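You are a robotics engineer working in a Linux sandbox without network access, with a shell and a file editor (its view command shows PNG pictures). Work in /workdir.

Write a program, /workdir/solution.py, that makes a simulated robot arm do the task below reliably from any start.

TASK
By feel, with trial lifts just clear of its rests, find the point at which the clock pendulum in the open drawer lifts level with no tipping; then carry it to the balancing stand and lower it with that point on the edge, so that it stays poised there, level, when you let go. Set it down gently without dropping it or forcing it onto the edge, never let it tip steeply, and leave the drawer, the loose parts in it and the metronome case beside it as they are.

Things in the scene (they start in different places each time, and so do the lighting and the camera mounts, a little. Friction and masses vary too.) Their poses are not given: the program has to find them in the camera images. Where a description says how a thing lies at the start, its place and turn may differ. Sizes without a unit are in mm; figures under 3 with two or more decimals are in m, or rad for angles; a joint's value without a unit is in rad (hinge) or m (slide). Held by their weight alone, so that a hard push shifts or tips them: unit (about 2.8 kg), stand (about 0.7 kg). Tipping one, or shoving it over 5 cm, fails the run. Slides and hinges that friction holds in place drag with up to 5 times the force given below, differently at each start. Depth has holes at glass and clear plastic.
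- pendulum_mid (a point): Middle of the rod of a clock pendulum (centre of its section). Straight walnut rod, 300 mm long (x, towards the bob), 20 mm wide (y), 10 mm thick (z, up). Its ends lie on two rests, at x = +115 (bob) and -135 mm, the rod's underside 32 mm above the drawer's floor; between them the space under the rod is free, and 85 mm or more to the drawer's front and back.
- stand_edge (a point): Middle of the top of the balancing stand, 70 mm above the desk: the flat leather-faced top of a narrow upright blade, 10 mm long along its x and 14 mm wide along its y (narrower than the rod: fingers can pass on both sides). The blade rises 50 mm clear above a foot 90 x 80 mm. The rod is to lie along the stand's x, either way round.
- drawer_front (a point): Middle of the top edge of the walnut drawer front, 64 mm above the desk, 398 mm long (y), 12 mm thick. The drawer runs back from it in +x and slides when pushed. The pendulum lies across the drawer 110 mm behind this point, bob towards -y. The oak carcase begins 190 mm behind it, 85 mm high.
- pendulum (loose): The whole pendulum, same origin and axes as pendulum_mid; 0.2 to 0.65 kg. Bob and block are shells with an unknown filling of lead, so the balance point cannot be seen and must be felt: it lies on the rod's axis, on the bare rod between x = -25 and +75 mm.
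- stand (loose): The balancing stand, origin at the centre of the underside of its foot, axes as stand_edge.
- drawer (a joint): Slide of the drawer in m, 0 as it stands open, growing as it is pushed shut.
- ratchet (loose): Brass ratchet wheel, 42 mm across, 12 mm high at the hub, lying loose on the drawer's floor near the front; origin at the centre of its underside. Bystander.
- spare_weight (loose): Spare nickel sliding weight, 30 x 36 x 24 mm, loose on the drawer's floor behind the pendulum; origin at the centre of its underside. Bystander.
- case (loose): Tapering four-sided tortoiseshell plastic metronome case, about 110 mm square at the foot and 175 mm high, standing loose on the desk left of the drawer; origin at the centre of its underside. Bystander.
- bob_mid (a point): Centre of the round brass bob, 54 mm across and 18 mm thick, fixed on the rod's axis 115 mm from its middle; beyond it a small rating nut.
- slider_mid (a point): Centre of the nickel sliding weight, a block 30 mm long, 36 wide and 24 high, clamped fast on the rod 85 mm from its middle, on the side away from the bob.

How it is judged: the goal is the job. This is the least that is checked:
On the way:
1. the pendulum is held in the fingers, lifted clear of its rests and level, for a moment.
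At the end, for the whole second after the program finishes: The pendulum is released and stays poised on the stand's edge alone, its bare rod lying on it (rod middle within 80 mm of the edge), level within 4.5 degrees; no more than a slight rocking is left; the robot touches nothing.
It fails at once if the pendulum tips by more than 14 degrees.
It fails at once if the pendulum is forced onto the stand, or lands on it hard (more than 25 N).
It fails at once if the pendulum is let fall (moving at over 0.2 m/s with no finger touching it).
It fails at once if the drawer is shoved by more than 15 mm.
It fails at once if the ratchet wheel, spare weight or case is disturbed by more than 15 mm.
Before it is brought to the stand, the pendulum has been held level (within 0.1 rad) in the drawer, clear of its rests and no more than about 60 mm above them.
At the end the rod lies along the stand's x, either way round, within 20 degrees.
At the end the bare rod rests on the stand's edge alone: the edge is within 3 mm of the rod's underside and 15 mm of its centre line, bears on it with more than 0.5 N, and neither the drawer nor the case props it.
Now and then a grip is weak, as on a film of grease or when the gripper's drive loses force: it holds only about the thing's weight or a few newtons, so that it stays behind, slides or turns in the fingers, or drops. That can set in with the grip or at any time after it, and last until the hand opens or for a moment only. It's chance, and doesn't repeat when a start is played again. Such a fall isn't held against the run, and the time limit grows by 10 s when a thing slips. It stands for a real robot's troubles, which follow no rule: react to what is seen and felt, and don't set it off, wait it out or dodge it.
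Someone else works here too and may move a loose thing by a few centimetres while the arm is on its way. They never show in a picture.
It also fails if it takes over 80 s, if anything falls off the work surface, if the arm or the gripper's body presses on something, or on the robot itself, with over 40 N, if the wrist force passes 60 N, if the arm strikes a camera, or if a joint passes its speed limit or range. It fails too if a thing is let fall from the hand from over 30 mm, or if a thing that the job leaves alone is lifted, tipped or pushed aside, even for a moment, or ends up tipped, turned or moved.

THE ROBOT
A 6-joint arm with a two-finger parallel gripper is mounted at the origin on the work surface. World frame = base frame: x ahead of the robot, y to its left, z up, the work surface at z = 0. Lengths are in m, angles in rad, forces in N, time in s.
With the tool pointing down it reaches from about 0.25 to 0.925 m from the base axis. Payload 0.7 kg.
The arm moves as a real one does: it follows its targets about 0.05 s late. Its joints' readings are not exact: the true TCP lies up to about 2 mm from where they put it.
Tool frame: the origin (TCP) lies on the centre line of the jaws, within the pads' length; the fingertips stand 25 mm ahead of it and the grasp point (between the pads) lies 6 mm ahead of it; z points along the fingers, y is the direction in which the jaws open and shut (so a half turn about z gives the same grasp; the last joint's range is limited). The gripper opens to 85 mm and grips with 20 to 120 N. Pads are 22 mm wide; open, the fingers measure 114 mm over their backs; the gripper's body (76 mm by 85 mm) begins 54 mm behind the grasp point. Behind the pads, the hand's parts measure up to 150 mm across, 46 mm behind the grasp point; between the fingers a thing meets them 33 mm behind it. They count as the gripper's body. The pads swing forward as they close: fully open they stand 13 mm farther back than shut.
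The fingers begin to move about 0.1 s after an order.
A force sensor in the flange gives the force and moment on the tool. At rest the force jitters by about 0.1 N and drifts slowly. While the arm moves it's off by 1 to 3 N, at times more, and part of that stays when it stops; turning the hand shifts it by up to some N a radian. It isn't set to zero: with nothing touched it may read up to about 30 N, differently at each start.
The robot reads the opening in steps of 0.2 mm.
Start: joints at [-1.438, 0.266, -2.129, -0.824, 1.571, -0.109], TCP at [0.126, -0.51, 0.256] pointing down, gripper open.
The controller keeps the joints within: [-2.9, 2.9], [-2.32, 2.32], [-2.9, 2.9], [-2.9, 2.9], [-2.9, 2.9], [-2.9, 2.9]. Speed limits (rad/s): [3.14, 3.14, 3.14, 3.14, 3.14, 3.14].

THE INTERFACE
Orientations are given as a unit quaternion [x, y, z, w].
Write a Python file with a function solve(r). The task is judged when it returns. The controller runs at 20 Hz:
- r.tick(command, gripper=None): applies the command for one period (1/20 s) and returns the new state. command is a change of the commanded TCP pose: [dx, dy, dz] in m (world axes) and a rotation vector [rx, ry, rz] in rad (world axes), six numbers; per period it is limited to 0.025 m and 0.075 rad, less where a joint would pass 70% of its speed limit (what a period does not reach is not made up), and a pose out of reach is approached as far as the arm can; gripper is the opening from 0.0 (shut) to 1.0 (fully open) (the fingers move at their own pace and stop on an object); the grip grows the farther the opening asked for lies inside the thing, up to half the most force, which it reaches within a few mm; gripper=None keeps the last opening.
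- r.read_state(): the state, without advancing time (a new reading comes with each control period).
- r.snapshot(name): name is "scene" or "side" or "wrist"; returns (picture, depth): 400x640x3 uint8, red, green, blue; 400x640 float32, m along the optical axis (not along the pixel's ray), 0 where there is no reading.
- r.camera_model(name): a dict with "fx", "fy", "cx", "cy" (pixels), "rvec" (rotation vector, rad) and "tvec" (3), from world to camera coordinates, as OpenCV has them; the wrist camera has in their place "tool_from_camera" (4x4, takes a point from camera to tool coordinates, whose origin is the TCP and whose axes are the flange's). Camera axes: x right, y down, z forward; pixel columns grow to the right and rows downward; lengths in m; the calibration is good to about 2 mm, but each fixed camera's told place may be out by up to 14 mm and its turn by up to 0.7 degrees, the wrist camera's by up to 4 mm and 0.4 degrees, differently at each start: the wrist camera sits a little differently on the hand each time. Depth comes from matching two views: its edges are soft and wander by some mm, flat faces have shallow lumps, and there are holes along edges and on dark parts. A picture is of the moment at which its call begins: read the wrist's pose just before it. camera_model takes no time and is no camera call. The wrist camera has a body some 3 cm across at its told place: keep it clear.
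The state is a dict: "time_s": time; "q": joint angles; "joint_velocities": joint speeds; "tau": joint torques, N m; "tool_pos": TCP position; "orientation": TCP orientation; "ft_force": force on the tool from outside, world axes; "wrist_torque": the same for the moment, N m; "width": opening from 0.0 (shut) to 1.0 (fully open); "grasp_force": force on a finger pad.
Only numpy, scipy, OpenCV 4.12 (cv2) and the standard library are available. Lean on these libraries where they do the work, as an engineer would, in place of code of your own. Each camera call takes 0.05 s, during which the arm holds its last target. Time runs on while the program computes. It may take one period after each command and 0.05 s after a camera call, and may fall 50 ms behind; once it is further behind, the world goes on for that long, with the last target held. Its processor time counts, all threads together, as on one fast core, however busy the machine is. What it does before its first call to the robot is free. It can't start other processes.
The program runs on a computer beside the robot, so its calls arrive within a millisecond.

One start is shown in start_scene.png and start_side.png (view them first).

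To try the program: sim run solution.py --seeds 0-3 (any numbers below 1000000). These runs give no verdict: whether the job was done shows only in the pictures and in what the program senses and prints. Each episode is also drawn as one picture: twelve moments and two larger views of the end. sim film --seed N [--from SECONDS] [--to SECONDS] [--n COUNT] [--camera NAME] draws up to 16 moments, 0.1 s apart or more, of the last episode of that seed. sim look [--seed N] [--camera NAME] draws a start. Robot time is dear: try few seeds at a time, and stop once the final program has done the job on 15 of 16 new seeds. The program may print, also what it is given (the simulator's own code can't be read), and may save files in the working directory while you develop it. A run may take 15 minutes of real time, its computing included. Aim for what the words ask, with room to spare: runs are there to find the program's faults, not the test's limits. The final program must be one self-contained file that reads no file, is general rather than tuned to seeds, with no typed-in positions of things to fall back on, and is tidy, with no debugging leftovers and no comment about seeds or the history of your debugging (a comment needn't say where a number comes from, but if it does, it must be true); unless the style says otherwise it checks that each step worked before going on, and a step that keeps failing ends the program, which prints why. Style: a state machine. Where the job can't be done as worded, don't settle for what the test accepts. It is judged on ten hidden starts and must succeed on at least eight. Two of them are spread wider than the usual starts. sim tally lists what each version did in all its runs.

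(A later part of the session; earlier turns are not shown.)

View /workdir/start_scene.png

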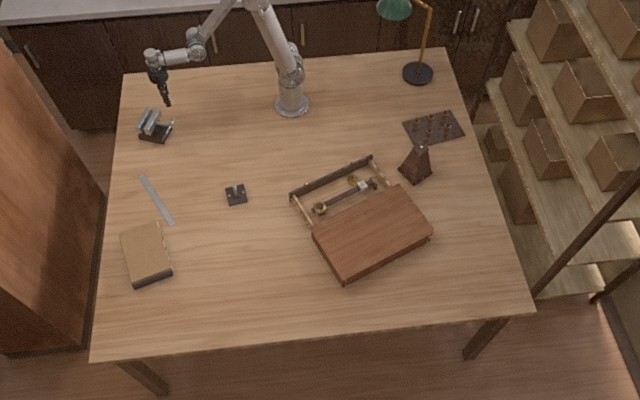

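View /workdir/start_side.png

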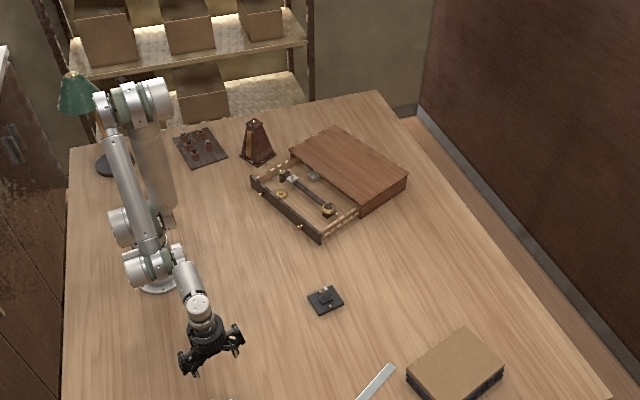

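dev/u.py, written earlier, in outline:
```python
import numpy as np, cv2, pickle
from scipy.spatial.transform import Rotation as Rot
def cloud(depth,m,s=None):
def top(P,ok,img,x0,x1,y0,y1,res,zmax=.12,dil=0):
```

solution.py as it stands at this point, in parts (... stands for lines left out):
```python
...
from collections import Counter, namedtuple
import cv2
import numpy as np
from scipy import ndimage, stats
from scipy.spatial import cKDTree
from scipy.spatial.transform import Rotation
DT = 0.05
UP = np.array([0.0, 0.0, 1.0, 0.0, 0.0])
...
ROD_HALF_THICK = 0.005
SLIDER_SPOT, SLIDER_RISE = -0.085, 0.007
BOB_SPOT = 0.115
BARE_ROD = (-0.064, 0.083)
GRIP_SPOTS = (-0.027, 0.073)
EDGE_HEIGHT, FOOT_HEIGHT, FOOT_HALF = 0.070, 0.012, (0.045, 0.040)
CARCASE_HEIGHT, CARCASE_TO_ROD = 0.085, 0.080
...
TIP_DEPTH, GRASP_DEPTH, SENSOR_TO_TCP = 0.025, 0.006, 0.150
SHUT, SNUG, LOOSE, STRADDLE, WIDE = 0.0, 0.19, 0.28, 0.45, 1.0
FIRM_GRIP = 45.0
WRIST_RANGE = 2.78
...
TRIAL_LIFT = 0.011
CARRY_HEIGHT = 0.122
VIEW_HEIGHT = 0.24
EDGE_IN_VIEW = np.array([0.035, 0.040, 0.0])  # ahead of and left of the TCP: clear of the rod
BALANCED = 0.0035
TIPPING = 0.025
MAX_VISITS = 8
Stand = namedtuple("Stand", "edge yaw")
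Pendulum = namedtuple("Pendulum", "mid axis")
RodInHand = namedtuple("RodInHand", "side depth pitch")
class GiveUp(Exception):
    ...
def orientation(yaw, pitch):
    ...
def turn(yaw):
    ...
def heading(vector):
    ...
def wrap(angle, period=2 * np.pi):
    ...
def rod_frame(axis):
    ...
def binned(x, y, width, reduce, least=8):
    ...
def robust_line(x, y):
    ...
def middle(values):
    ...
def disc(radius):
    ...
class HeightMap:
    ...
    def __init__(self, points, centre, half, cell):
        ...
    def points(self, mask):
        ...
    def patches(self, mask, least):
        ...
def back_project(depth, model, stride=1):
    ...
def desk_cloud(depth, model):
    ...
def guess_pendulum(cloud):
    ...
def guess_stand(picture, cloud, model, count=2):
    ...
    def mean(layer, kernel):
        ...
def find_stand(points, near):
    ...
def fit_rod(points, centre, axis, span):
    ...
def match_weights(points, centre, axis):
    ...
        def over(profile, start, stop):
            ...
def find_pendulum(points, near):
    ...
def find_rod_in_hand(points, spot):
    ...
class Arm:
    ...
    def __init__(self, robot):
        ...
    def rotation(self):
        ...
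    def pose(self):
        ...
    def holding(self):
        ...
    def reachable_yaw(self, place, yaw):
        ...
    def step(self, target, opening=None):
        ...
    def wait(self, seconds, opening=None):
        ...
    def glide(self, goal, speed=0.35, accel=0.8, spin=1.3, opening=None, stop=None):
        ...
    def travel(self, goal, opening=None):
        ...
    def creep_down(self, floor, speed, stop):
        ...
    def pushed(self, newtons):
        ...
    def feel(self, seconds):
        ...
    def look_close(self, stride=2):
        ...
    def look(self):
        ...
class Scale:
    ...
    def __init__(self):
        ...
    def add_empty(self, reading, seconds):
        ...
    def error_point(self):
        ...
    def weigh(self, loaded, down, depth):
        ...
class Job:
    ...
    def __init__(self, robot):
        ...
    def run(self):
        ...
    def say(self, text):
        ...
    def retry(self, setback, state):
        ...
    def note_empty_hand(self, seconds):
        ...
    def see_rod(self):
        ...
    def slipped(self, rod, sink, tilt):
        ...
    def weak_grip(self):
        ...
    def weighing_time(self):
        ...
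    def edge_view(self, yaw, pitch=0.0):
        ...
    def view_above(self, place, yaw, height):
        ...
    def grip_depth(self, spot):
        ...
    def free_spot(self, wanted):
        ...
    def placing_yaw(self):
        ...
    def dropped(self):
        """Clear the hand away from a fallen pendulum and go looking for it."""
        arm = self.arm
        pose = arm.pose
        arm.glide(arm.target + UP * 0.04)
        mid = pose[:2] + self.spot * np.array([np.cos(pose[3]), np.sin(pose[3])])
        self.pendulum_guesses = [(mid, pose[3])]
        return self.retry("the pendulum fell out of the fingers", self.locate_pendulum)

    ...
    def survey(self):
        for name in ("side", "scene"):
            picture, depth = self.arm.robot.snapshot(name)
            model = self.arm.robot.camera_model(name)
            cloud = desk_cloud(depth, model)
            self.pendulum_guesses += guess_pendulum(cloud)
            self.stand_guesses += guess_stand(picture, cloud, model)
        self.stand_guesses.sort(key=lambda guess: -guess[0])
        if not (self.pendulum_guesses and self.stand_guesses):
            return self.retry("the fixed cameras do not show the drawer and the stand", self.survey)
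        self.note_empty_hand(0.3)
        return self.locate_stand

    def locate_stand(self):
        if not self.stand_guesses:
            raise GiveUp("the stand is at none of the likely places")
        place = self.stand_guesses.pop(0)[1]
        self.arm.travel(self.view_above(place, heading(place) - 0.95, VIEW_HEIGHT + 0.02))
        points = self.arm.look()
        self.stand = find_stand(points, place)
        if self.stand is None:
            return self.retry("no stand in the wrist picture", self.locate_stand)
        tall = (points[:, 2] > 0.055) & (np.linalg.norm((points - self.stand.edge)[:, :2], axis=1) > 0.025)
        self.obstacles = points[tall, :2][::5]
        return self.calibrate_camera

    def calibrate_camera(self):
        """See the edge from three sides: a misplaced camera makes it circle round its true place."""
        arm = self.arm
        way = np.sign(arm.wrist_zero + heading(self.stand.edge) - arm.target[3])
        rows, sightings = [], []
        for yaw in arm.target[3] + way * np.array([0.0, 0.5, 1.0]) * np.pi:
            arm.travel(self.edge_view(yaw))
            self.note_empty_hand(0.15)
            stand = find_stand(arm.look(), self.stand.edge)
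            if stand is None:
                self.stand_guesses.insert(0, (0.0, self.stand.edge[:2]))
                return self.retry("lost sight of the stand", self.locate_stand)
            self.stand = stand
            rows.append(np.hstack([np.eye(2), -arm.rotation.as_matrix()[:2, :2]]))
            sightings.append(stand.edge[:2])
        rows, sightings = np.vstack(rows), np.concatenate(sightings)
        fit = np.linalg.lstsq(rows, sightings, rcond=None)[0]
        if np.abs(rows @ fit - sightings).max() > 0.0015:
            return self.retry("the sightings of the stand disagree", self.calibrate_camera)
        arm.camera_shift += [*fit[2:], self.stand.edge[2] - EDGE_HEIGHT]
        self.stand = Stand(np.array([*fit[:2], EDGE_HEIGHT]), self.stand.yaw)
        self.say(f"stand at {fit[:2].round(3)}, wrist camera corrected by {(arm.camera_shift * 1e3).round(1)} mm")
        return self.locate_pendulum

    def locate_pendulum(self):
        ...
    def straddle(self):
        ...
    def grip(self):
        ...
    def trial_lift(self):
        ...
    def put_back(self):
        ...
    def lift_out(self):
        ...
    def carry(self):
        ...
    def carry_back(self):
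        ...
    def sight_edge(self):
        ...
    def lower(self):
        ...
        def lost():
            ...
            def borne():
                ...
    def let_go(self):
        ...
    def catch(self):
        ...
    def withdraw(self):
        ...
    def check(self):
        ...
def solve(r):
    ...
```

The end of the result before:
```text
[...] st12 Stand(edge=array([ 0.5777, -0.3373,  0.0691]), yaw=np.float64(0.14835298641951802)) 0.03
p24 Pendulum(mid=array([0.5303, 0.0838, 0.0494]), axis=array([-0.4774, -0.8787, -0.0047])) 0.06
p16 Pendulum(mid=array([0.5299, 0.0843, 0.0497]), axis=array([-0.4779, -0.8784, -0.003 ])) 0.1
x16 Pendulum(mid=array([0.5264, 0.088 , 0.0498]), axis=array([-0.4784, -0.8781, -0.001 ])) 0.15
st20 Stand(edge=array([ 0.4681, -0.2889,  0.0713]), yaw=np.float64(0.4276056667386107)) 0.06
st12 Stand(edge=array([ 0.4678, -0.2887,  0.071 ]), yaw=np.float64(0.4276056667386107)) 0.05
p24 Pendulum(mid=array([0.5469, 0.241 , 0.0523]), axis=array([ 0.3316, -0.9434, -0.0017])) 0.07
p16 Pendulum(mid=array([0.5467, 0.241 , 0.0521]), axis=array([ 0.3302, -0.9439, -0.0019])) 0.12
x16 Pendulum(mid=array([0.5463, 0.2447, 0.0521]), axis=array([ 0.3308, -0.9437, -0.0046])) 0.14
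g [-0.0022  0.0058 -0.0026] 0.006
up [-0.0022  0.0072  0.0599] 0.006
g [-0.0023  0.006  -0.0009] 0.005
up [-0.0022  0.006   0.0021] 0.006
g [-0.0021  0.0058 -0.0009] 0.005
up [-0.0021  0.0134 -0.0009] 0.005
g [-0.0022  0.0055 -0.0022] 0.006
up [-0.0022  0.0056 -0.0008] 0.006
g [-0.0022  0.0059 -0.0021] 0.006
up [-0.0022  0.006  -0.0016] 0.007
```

```bash
cd /workdir; cat > dev/rec.py <<'E'

import pickle as _pk, sys as _sys
class _Rec:
    def __init__(s,r): s.r=r;s.log=[];s.shots=[]
    def tag(s):
        f=_sys._getframe(2);n=''
        while f and f.f_code.co_name!='run': n=f.f_code.co_name;f=f.f_back
        return n
    def tick(s,c,g=None):
        st=s.r.tick(c,g);s.log.append(dict(st,tag=s.tag(),g=g,cmd=s.job.arm.target.copy()));return st
    def read_state(s): return s.r.read_state()
    def camera_model(s,n): return s.r.camera_model(n)
    def snapshot(s,n):
        st=s.r.read_state();o=s.r.snapshot(n);s.shots.append((s.tag(),n,st,o,s.job.spot));return o
def solve(r):
    R=_Rec(r);R.job=JOB(R)
    try: R.job.run()
    finally:
        key='%d'%abs(R.log[0]['ft_force'][0]*1000);print('log',key)
        _pk.dump((R.log,R.shots,r.camera_model('wrist'),R.job.arm.camera_shift),open(f'/workdir/dev/r{key}.pkl','wb'))
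E
cat > dev/go.sh <<'E'
#!/bin/bash
# go.sh seeds [patch]
cd /workdir; (cat solution.py; echo "JOB=Job"; [ -n "$2" ] && cat $2; cat dev/rec.py) > dev/run.py; sim run dev/run.py --seeds $1
E
chmod +x dev/go.sh; dev/go.sh 0-3
```

```text
seed 0: ran (41.15 s, 0.25 s of it while the program computed)
  peaks (forces smoothed over 0.04 s; joint_speed as a share of its limit): {'wrist_N': 6.43, 'joint_speed': 0.43}
  printed:
      8.5 s  stand at [ 0.458 -0.335], wrist camera corrected by [ 2.  -2.   1.4] mm
     11.5 s  pendulum at [0.546 0.194 0.051], sloping -0.1 deg
     18.0 s  trial at 23.7 mm: 4.8 N, balance point at 36.4 mm
     27.4 s  trial at 37.1 mm: 4.3 N, balance point at 39.7 mm
     39.7 s  poised on the edge, sloping -0.1 deg
    log 5572
seed 1: stopped at 55.83 s: the program stopped with an error, or used up its computing time (55.83 s, 0.23 s of it while the program computed)
  peaks (forces smoothed over 0.04 s; joint_speed as a share of its limit): {'wrist_N': 6.59, 'joint_speed': 0.42}
  printed:
    Traceback (most recent call last):
      File "/workdir/dev/run.py", line 867, in solve
        _pk.dump((R.log,R.shots,r.camera_model('wrist'),R.job.arm.camera_shift),open(f'/workdir/dev/r{key}.pkl','wb'))
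        ~~~~~~~~^^^^^^^^^^^^^^^^^^^^^^^^^^^^^^^^^^^^^^^^^^^^^^^^^^^^^^^^^^^^^^^^^^^^^^^^^^^^^^^^^^^^^^^^^^^^^^^^^^^^^^
    OSError: [Errno 27] File too large
      8.9 s  stand at [ 0.469 -0.291], wrist camera corrected by [1.2 1.4 0.8] mm
     11.8 s  pendulum at [0.548 0.242 0.051], sloping -0.1 deg
     18.3 s  the rod slipped in the fingers, turning 4.9 deg
     26.2 s  trial at 44.6 mm: 6.2 N, balance point at 37.7 mm
     35.2 s  the rod slipped in the fingers, turning 0.0 deg
     43.5 s  trial at 38.5 mm: 5.8 N, balance point at 38.2 mm
     55.8 s  poised on the edge, sloping -0.2 deg
    log 1435
seed 2: ran (40.98 s, 0.28 s of it while the program computed)
  peaks (forces smoothed over 0.04 s; joint_speed as a share of its limit): {'wrist_N': 7.17, 'joint_speed': 0.42}; upsets: ['stand was moved 19 mm at 3.5 s']
  printed:
      9.2 s  stand at [ 0.58  -0.336], wrist camera corrected by [ 2.9 -1.8 -1.3] mm
     11.7 s  pendulum at [0.53  0.087 0.051], sloping -0.3 deg
     18.2 s  trial at 23.8 mm: 4.7 N, balance point at 7.5 mm
     27.8 s  trial at 7.5 mm: 4.7 N, balance point at 4.7 mm
     39.6 s  poised on the edge, sloping -0.1 deg
    log 319
seed 3: ran (39.94 s, 0.29 s of it while the program computed)
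  peaks (forces smoothed over 0.04 s; joint_speed as a share of its limit): {'wrist_N': 5.67, 'joint_speed': 0.43}; upsets: ['stand was moved 25 mm at 2.2 s']
  printed:
      9.5 s  stand at [ 0.527 -0.147], wrist camera corrected by [-0.2 -1.1  0.7] mm
     11.3 s  pendulum at [0.653 0.119 0.05 ], sloping -0.1 deg
     17.8 s  trial at 23.8 mm: 5.5 N, balance point at 40.6 mm
     27.0 s  trial at 41.2 mm: 5.6 N, balance point at 41.3 mm
     38.5 s  poised on the edge, sloping -0.1 deg
    log 5040
seed 0 drawn, picture: /workdir/pics/film_20_0.png
seed 1 drawn, picture: /workdir/pics/film_20_1.png
seed 2 drawn, picture: /workdir/pics/film_20_2.png
seed 3 drawn, picture: /workdir/pics/film_20_3.png
4 run
```

View /workdir/pics/film_20_3.png

```bash
cd /workdir/dev; wc -l ../solution.py; ls -la r*.pkl; sed -i "s/s.shots.append((s.tag(),n,st,o,s.job.spot))/s.shots.append((s.tag(),n,st,(cv2.imencode('.jpg',o[0])[1],cv2.imencode('.png',np.clip(o[1]*2e4,0,65535).astype(np.uint16))[1] if n=='wrist' else None),s.job.spot))/" rec.py
cat > a1.py <<'E'
import sys;sys.path.insert(0,'..')
from u import *
from solution import *
import itertools
np.set_printoptions(precision=4,suppress=True,linewidth=200)
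class Fake:
    def __init__(s,st,shot,m): s.st,s.shot,s.m=st,shot,m
    def read_state(s): return s.st
    def snapshot(s,n): return s.shot
    def camera_model(s,n): return s.m
def dec(o):
    if o[0].ndim==3: return o
    return cv2.imdecode(o[0],1),cv2.imdecode(o[1],-1).astype('f')/2e4
def load(k): return pickle.load(open(f'/workdir/dev/r{k}.pkl','rb'))
if __name__=='__main__':
  S=[]
  for k in sys.argv[1:]:
    log,shots,m,shift=load(k)
    print(k,[(t,round(list(g)[0]['time_s'],1)) for t,g in itertools.groupby(log,lambda s:s['tag'])])
    for tag,n,st,o,spot in shots:
        if n!='wrist' or tag in('locate_stand','calibrate_camera','locate_pendulum','check'): continue
        a=Arm(Fake(st,dec(o),m));a.camera_shift=shift;rod=find_rod_in_hand(a.look_close(),spot)
        print('  ',tag,round(st['time_s'],2),None if rod is None else np.array(rod),st['tool_pos'],round(a.pose[4],4),round(st['width'],3),round(st['grasp_force'],1))
    L=[s for s in log if s['time_s']>12];G=lambda k:np.array([s[k] for s in L]);R=Rot.from_quat(G('orientation')).inv()
    F=R.apply(G('ft_force'));T=R.apply(G('wrist_torque'))
    S+=[('F',F-np.median(F[20:50],0),(-8,8)),('T',T-np.median(T[20:50],0),(-.3,.3)),('z,gf',np.c_[G('tool_pos')[:,2]*1000-50,G('grasp_force')],(0,80))]
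  plot(S)
E
python3 a1.py 5572 319 5040
```

View /workdir/dev/o.png

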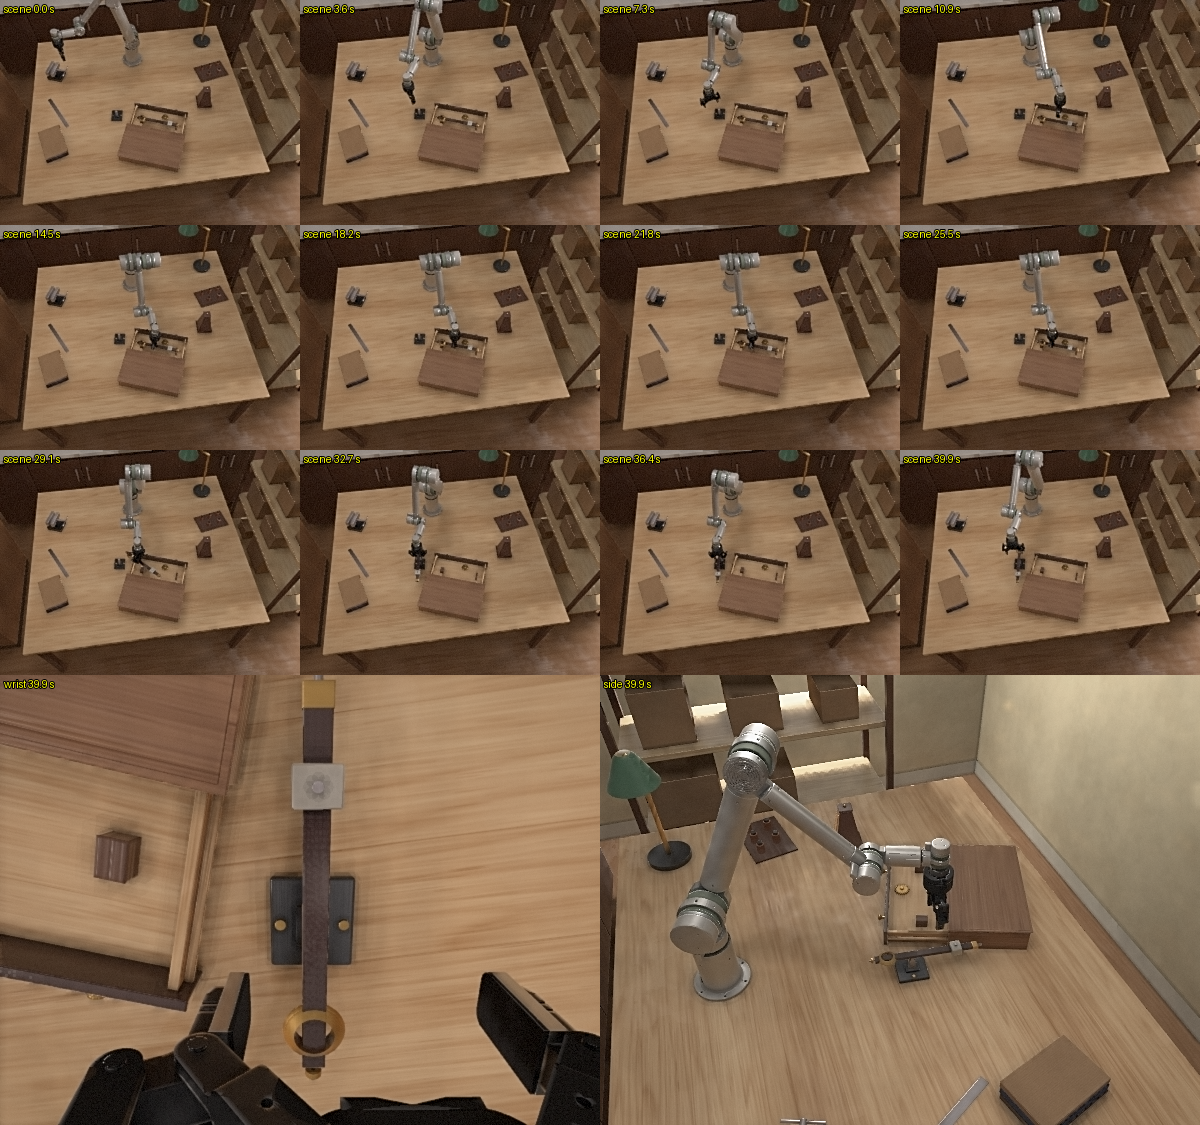

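```text
846 ../solution.py
-rw-r--r-- 1 agent agent 67108864 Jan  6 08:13 r1435.pkl
-rw-r--r-- 1 agent agent 59605176 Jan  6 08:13 r319.pkl
-rw-r--r-- 1 agent agent 59592669 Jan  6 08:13 r5040.pkl
-rw-r--r-- 1 agent agent 59607604 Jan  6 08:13 r5572.pkl
5572 [('survey', 0.3), ('locate_stand', 0.6), ('calibrate_camera', 2.5), ('locate_pendulum', 8.6), ('straddle', 11.6), ('grip', 15.3), ('trial_lift', 15.9), ('put_back', 18.1), ('straddle', 20.4), ('grip', 24.0), ('trial_lift', 24.6), ('lift_out', 27.5), ('carry', 28.7), ('lower', 32.0), ('let_go', 36.1), ('withdraw', 37.5), ('check', 38.6)]
   straddle 13.68 [ 0.0003  0.0042 -0.0024] [0.5454 0.171  0.055 ] 0.0024 0.45 0.0
   grip 15.78 [-0.0002  0.007  -0.0014] [0.5458 0.1706 0.0577] 0.0026 0.22 59.7
   trial_lift 17.98 [-0.0003  0.0069  0.0019] [0.5458 0.1706 0.0686] 0.0027 0.22 59.1
   put_back 19.88 [ 0.      0.0059 -0.0026] [0.5461 0.1706 0.0567] 0.0027 0.45 0.0
   straddle 21.78 [ 0.0008  0.0042 -0.0021] [0.5452 0.1577 0.055 ] 0.0024 0.45 0.0
   grip 24.53 [-0.0003  0.0069 -0.0014] [0.5462 0.1572 0.0577] 0.0026 0.22 59.7
   trial_lift 27.38 [-0.0003  0.0069 -0.0017] [0.5462 0.1573 0.0686] 0.0027 0.22 59.2
   lift_out 28.58 [-0.0003  0.0069 -0.0023] [0.5462 0.1572 0.1238] 0.0022 0.22 59.2
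   carry 31.83 [-0.0002  0.0069 -0.0011] [ 0.4384 -0.3849  0.1233] 0.0015 0.22 59.2
   sight_edge 31.88 [-0.0003  0.0069 -0.0019] [ 0.4384 -0.3848  0.1233] 0.0015 0.22 59.2
   lower 36.03 [-0.0003  0.0069 -0.0015] [ 0.4604 -0.3341  0.0817] 0.0014 0.22 59.5
   let_go 36.13 [-0.0003  0.0069 -0.0016] [ 0.4604 -0.3341  0.0817] 0.0014 0.22 59.5
   let_go 36.23 [-0.0002  0.0069 -0.0017] [ 0.4604 -0.3341  0.0817] 0.0014 0.22 59.5
   let_go 36.33 [-0.0003  0.0068 -0.0026] [ 0.4604 -0.3341  0.0817] 0.0014 0.22 59.5
   let_go 36.43 [-0.0003  0.0069 -0.0008] [ 0.4604 -0.3341  0.0817] 0.0014 0.223 49.2
   let_go 36.53 [-0.0003  0.0069 -0.0013] [ 0.4603 -0.3343  0.0817] 0.0015 0.235 0.3
   let_go 36.63 [-0.0005  0.0068 -0.0003] [ 0.4602 -0.3344  0.0817] 0.0014 0.248 0.0
   let_go 36.73 [-0.0005  0.0069 -0.0015] [ 0.4601 -0.3345  0.0817] 0.0014 0.264 0.0
   let_go 36.83 [-0.0006  0.0069 -0.0007] [ 0.4601 -0.3345  0.0817] 0.0014 0.279 0.0
   let_go 36.93 [-0.0006  0.0068 -0.0006] [ 0.4601 -0.3345  0.0817] 0.0014 0.279 0.0
   let_go 37.03 [-0.0006  0.0069 -0.0015] [ 0.4601 -0.3345  0.0817] 0.0014 0.279 0.0
   let_go 37.13 [-0.0006  0.0069 -0.001 ] [ 0.4601 -0.3345  0.0817] 0.0014 0.279 0.0
   let_go 37.23 [-0.0006  0.0069  0.0003] [ 0.4601 -0.3345  0.0817] 0.0014 0.279 0.0
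   let_go 37.33 [-0.0006  0.0069 -0.0021] [ 0.4601 -0.3346  0.0817] 0.0014 0.279 0.0
   let_go 37.43 [-0.0006  0.0069 -0.0015] [ 0.4601 -0.3346  0.0817] 0.0014 0.279 0.0
319 [('survey', 0.4), ('locate_stand', 0.7), ('calibrate_camera', 3.1), ('locate_pendulum', 9.3), ('straddle', 11.8), ('grip', 15.5), ('trial_lift', 16.1), ('put_back', 18.3), ('straddle', 20.7), ('grip', 24.4), ('trial_lift', 25.0), ('lift_out', 27.9), ('carry', 29.1), ('lower', 31.9), ('let_go', 36.0), ('withdraw', 37.4), ('check', 38.5)]
   straddle 13.86 [-0.0011  0.0031 -0.0014] [0.5186 0.067  0.0545] 0.0045 0.45 0.0
   grip 16.01 [-0.0006  0.0057 -0.0035] [0.5178 0.067  0.0572] 0.0052 0.22 59.6
   trial_lift 18.21 [-0.0005  0.0058 -0.0086] [0.5173 0.0674 0.068 ] 0.0048 0.22 58.9
   put_back 20.11 [-0.0005  0.005  -0.0048] [0.5184 0.0675 0.0565] 0.0064 0.45 0.0
   straddle 22.06 [-0.0011  0.0033 -0.0036] [0.5264 0.0809 0.0548] 0.0048 0.45 0.0
   grip 24.86 [-0.0006  0.0059 -0.0025] [0.5255 0.0813 0.0573] 0.0048 0.22 59.4
   trial_lift 27.76 [-0.0005  0.006  -0.0034] [0.5251 0.0814 0.0681] 0.0048 0.22 58.8
   lift_out 28.96 [-0.0006  0.0059 -0.0032] [0.5256 0.0811 0.1229] 0.0039 0.22 58.8
   carry 31.76 [-0.0007  0.0061 -0.0016] [ 0.5511 -0.3808  0.1226] 0.0034 0.22 58.8
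   sight_edge 31.81 [-0.0005  0.006  -0.0017] [ 0.5511 -0.3808  0.1226] 0.0034 0.22 58.8
   lower 35.86 [-0.0006  0.0059 -0.004 ] [ 0.5777 -0.3362  0.0815] 0.0024 0.22 59.1
   let_go 35.96 [-0.0006  0.0059 -0.0039] [ 0.5777 -0.3362  0.0815] 0.0024 0.22 59.1
   let_go 36.06 [-0.0006  0.006  -0.0037] [ 0.5777 -0.3362  0.0815] 0.0025 0.22 59.1
   let_go 36.16 [-0.0005  0.0059 -0.004 ] [ 0.5777 -0.3362  0.0815] 0.0028 0.22 59.1
   let_go 36.26 [-0.0006  0.0059 -0.003 ] [ 0.5776 -0.3364  0.0814] 0.0029 0.223 50.0
   let_go 36.36 [-0.0006  0.0057 -0.0051] [ 0.5776 -0.3364  0.0813] 0.0026 0.235 0.4
   let_go 36.46 [-0.0005  0.0056 -0.001 ] [ 0.5775 -0.3364  0.0812] 0.0025 0.248 0.0
   let_go 36.56 [-0.0005  0.0057  0.0001] [ 0.5775 -0.3364  0.0811] 0.0025 0.264 0.0
   let_go 36.66 [-0.0005  0.0055 -0.0045] [ 0.5775 -0.3364  0.0811] 0.0025 0.279 0.0
   let_go 36.76 [-0.0004  0.0056 -0.0025] [ 0.5775 -0.3364  0.0811] 0.0025 0.279 0.0
   let_go 36.86 [-0.0005  0.0056  0.0009] [ 0.5775 -0.3364  0.0811] 0.0025 0.279 0.0
   let_go 36.96 [-0.0006  0.0056 -0.004 ] [ 0.5775 -0.3364  0.0811] 0.0025 0.279 0.0
   let_go 37.06 [-0.0006  0.0056 -0.0025] [ 0.5775 -0.3364  0.0811] 0.0025 0.279 0.0
   let_go 37.16 [-0.0005  0.0056  0.0012] [ 0.5776 -0.3363  0.0811] 0.0025 0.279 0.0
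   let_go 37.26 [-0.0005  0.0056 -0.0037] [ 0.5775 -0.3364  0.0811] 0.0025 0.279 0.0
5040 [('survey', 0.4), ('locate_stand', 0.7), ('calibrate_camera', 3.4), ('locate_pendulum', 9.6), ('straddle', 11.4), ('grip', 15.1), ('trial_lift', 15.7), ('put_back', 17.9), ('straddle', 20.3), ('grip', 23.8), ('trial_lift', 24.4), ('lift_out', 27.1), ('carry', 28.3), ('lower', 30.8), ('let_go', 34.9), ('withdraw', 36.3), ('check', 37.4)]
   straddle 13.52 [ 0.0003  0.0031 -0.0014] [0.6444 0.097  0.0543] 0.0021 0.45 0.0
   grip 15.62 [-0.      0.0057 -0.0033] [0.6447 0.0965 0.0569] 0.0025 0.22 60.7
   trial_lift 17.82 [-0.0001  0.0057  0.0041] [0.6446 0.0965 0.0678] 0.0025 0.22 60.0
   put_back 19.72 [ 0.0005  0.0041 -0.0017] [0.6446 0.0965 0.0554] 0.0025 0.45 0.0
   straddle 21.67 [ 0.0008  0.0031 -0.0018] [0.6381 0.0808 0.0543] 0.0022 0.45 0.0
   grip 24.27 [-0.0002  0.0057 -0.0018] [0.6391 0.08   0.0569] 0.0023 0.22 60.1
   trial_lift 26.97 [-0.0001  0.0058 -0.0017] [0.639  0.08   0.0679] 0.0023 0.22 59.6
   lift_out 28.17 [-0.0001  0.0057 -0.0024] [0.639  0.08   0.1226] 0.0023 0.22 59.6
   carry 30.62 [-0.0001  0.0057 -0.0021] [ 0.4875 -0.1825  0.1226] 0.0019 0.22 59.6
   sight_edge 30.67 [-0.0001  0.0057 -0.0021] [ 0.4875 -0.1825  0.1226] 0.0019 0.22 59.6
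   lower 34.77 [-0.0002  0.0056 -0.0025] [ 0.5273 -0.1466  0.081 ] 0.0039 0.22 60.2
   let_go 34.87 [-0.0001  0.0057 -0.0025] [ 0.5273 -0.1466  0.081 ] 0.0039 0.22 60.2
   let_go 34.97 [-0.0002  0.0056 -0.0023] [ 0.5273 -0.1466  0.081 ] 0.0039 0.22 60.2
   let_go 35.07 [-0.0002  0.0057 -0.0023] [ 0.5273 -0.1467  0.081 ] 0.0039 0.22 60.2
   let_go 35.17 [-0.0002  0.0057 -0.0013] [ 0.5272 -0.1469  0.0809] 0.0039 0.223 50.7
   let_go 35.27 [-0.0001  0.0055 -0.0018] [ 0.5271 -0.1469  0.0808] 0.0035 0.235 0.0
   let_go 35.37 [-0.0001  0.0054 -0.0033] [ 0.5271 -0.1469  0.0806] 0.0033 0.248 0.0
   let_go 35.47 [-0.0001  0.0053 -0.0035] [ 0.5271 -0.1469  0.0806] 0.0033 0.264 0.0
   let_go 35.57 [-0.0002  0.0053 -0.0014] [ 0.5271 -0.1469  0.0806] 0.0033 0.279 0.0
   let_go 35.67 [-0.0001  0.0053 -0.0029] [ 0.5271 -0.1469  0.0806] 0.0032 0.279 0.0
   let_go 35.77 [-0.0001  0.0053 -0.0049] [ 0.5271 -0.1469  0.0806] 0.0033 0.279 0.0
   let_go 35.87 [-0.0001  0.0052 -0.0025] [ 0.5271 -0.1469  0.0806] 0.0033 0.279 0.0
   let_go 35.97 [-0.0001  0.0052 -0.0016] [ 0.527  -0.1468  0.0805] 0.0025 0.279 0.0
   let_go 36.07 [-0.      0.0051 -0.0036] [ 0.5269 -0.1468  0.0805] 0.0024 0.279 0.0
   let_go 36.17 [-0.0001  0.0052 -0.001 ] [ 0.5269 -0.1468  0.0804] 0.0022 0.279 0.0
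```

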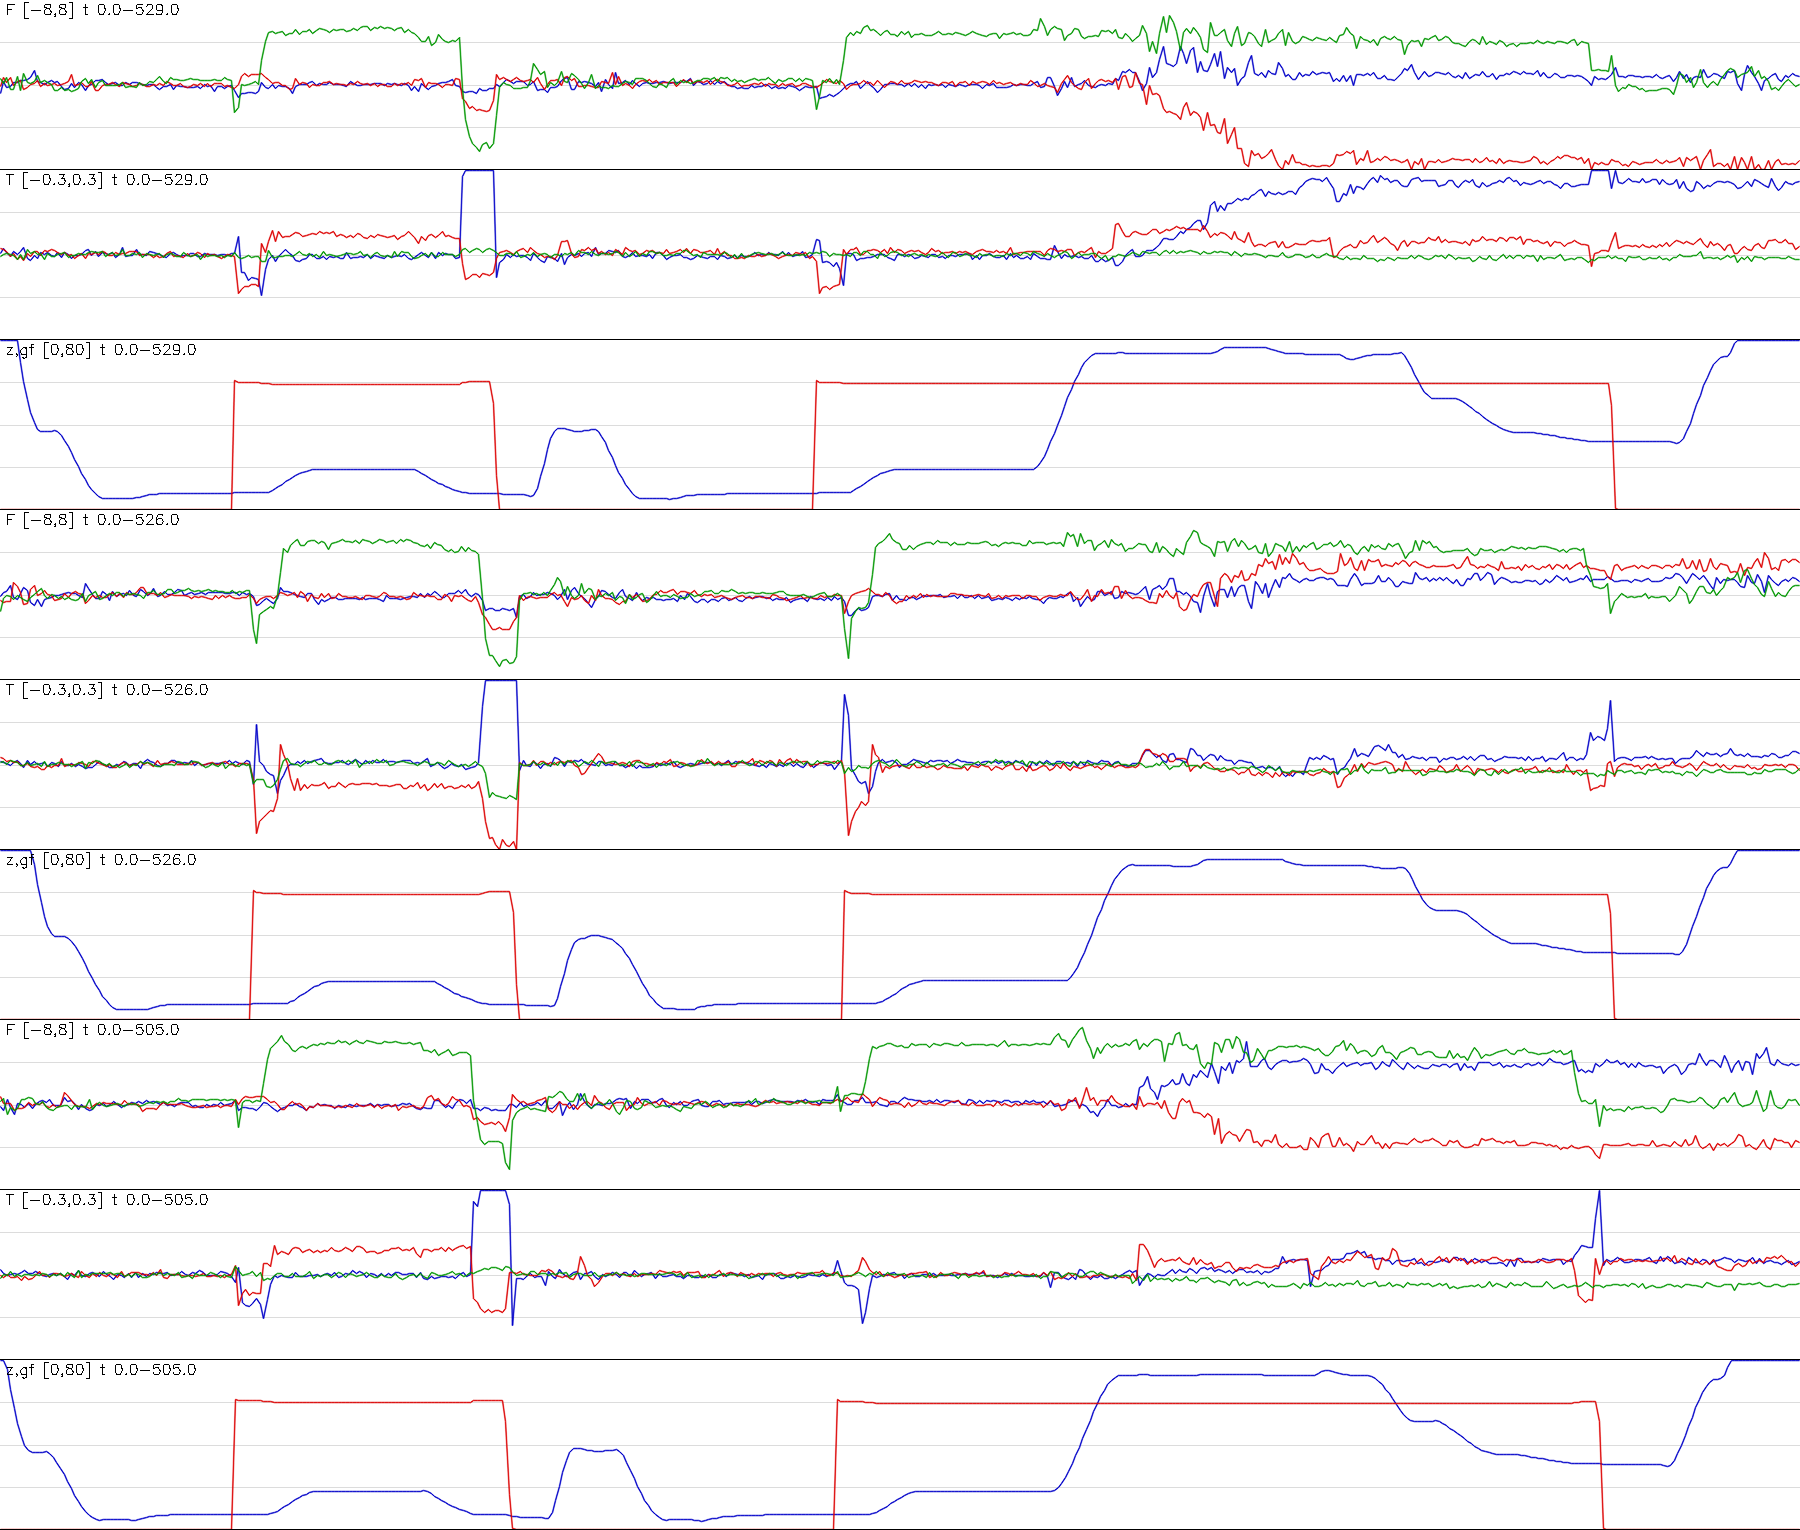

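```bash
cd /workdir/dev; cat > a2.py <<'E'
from a1 import *
for k in sys.argv[1:]:
    log,shots,m,shift=load(k);print(k)
    for tag,n,st,o,spot in shots:
        if tag not in('straddle','grip','trial_lift','put_back','carry'): continue
        a=Arm(Fake(st,dec(o),m));a.camera_shift=shift;p=a.look_close(1);rod=find_rod_in_hand(p,spot)
        w=p[:,2]-(rod.depth-.005-np.tan(rod.pitch)*p[:,0]);q=p[(abs(p[:,1])<.008)&(p[:,0]>.03)&(w<-.002)&(w>-.005)]
        print('  ',tag,round(spot*1e3,1),'seen spot',round(np.median(q[:,0])*1e3-70,1) if len(q)>20 else None)
    sc=Scale()
    for t,g in itertools.groupby(log,lambda s:s['tag']):
        g=list(g)
        if t in('straddle','trial_lift','survey','calibrate_camera'):
            g=g[-20:] if t in('straddle','trial_lift') else g[-3:];R=Rot.from_quat([s['orientation'] for s in g]).inv()
            x=np.array([R.apply([s['ft_force'] for s in g]).mean(0),R.apply([s['wrist_torque'] for s in g]).mean(0)])
            if t!='trial_lift': sc.add_empty(x,len(g)*.05)
            r=sc.error_point();print(t,x.ravel(),r,x[1]-np.cross(r,x[0]))
E
python3 a2.py 5572 319 5040
```

```text
5572
   straddle 23.0 seen spot 23.9
   grip 23.0 seen spot 24.4
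   trial_lift 23.7 seen spot 24.3
   put_back 23.7 seen spot 24.5
   straddle 36.4 seen spot None
   grip 36.4 seen spot None
   trial_lift 37.1 seen spot None
   carry 37.1 seen spot None
survey [-9.0604 -7.9756 18.0705  0.1057 -0.3468 -0.1071] [0.0151 0.002  0.0084] [ 0.0025  0.0021 -0.0049]
calibrate_camera [-1.0785  1.1909 17.8013 -0.2119 -0.0844 -0.0144] [ 0.0024 -0.0094  0.034 ] [-0.0033 -0.0047 -0.0071]
straddle [-0.998   1.6392 18.0716 -0.2265 -0.0789 -0.0056] [ 0.0025 -0.0094  0.034 ] [-0.0001 -0.0003 -0.0002]
trial_lift [-0.7666  1.6808 22.9137 -0.2351 -0.011  -0.0037] [ 0.0025 -0.0094  0.034 ] [ 0.0384  0.0718 -0.0006]
straddle [-1.0159  1.6699 18.0576 -0.2281 -0.0825 -0.0039] [ 0.0026 -0.0095  0.0339] [-0.0005 -0.0018  0.0014]
trial_lift [-0.8945  1.8024 22.4058 -0.2322 -0.0675 -0.0044] [ 0.0026 -0.0095  0.0339] [ 0.041   0.0202 -0.0005]
319
   straddle 23.0 seen spot 23.5
   grip 23.0 seen spot 24.1
   trial_lift 23.8 seen spot 24.2
   put_back 23.8 seen spot 24.0
   straddle 7.5 seen spot None
   grip 7.5 seen spot None
   trial_lift 7.5 seen spot None
   carry 7.5 seen spot None
survey [ 3.8366  1.3764 15.3927  0.2442  0.002  -0.0565] [-0.0004  0.0157 -0.0013] [0.0011 0.0004 0.0042]
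calibrate_camera [-2.4978 -3.4982 15.4445  0.1972  0.0428  0.0439] [-0.0018  0.0148 -0.0076] [-0.0049 -0.0038  0.0006]
straddle [-2.6059 -1.007  15.525   0.2287  0.0458  0.0437] [-0.0017  0.0151 -0.0075] [ 0.0012 -0.0004  0.0025]
trial_lift [-3.102  -0.994  20.2216  0.2337 -0.0304  0.0487] [-0.0017  0.0151 -0.0075] [-0.0651 -0.0884  0.0001]
straddle [-3.1707 -1.0803 15.2259  0.2216  0.0502  0.0485] [-0.0017  0.0151 -0.0075] [-0.0004  0.0002 -0.0012]
trial_lift [-3.1498 -1.0076 20.0178  0.2294  0.0308  0.0492] [-0.0017  0.0151 -0.0075] [-0.0656 -0.0273 -0.0002]
5040
   straddle 23.0 seen spot 24.4
   grip 23.0 seen spot 24.7
   trial_lift 23.8 seen spot 24.5
   put_back 23.8 seen spot 24.8
   straddle 40.6 seen spot None
   grip 40.6 seen spot None
   trial_lift 41.2 seen spot None
   carry 41.2 seen spot None
survey [ 1.2397 -4.8488 -0.5111  0.0622  0.0167 -0.0397] [0.0079 0.0007 0.0127] [ 0.0009 -0.0032 -0.0004]
calibrate_camera [-3.0033  1.8827 -0.1202 -0.0277 -0.0363  0.0252] [0.0071 0.0039 0.013 ] [-0.0027  0.002  -0.    ]
straddle [-0.0402  3.0135  0.0428 -0.0367  0.0001  0.0253] [0.0081 0.0028 0.0125] [0.0008 0.0009 0.0007]
trial_lift [-0.1601  2.9845  5.5838 -0.0384  0.0898  0.0229] [0.0081 0.0028 0.0125] [-0.0167  0.1371 -0.0018]
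straddle [ 0.2066  3.3059 -0.0536 -0.0448  0.0044  0.0253] [0.008  0.0032 0.0129] [-0.0018  0.0013 -0.0004]
trial_lift [ 0.1951  3.159   5.3882 -0.0413  0.0037  0.0221] [0.008  0.0032 0.0129] [-0.0176  0.0441 -0.0024]
```

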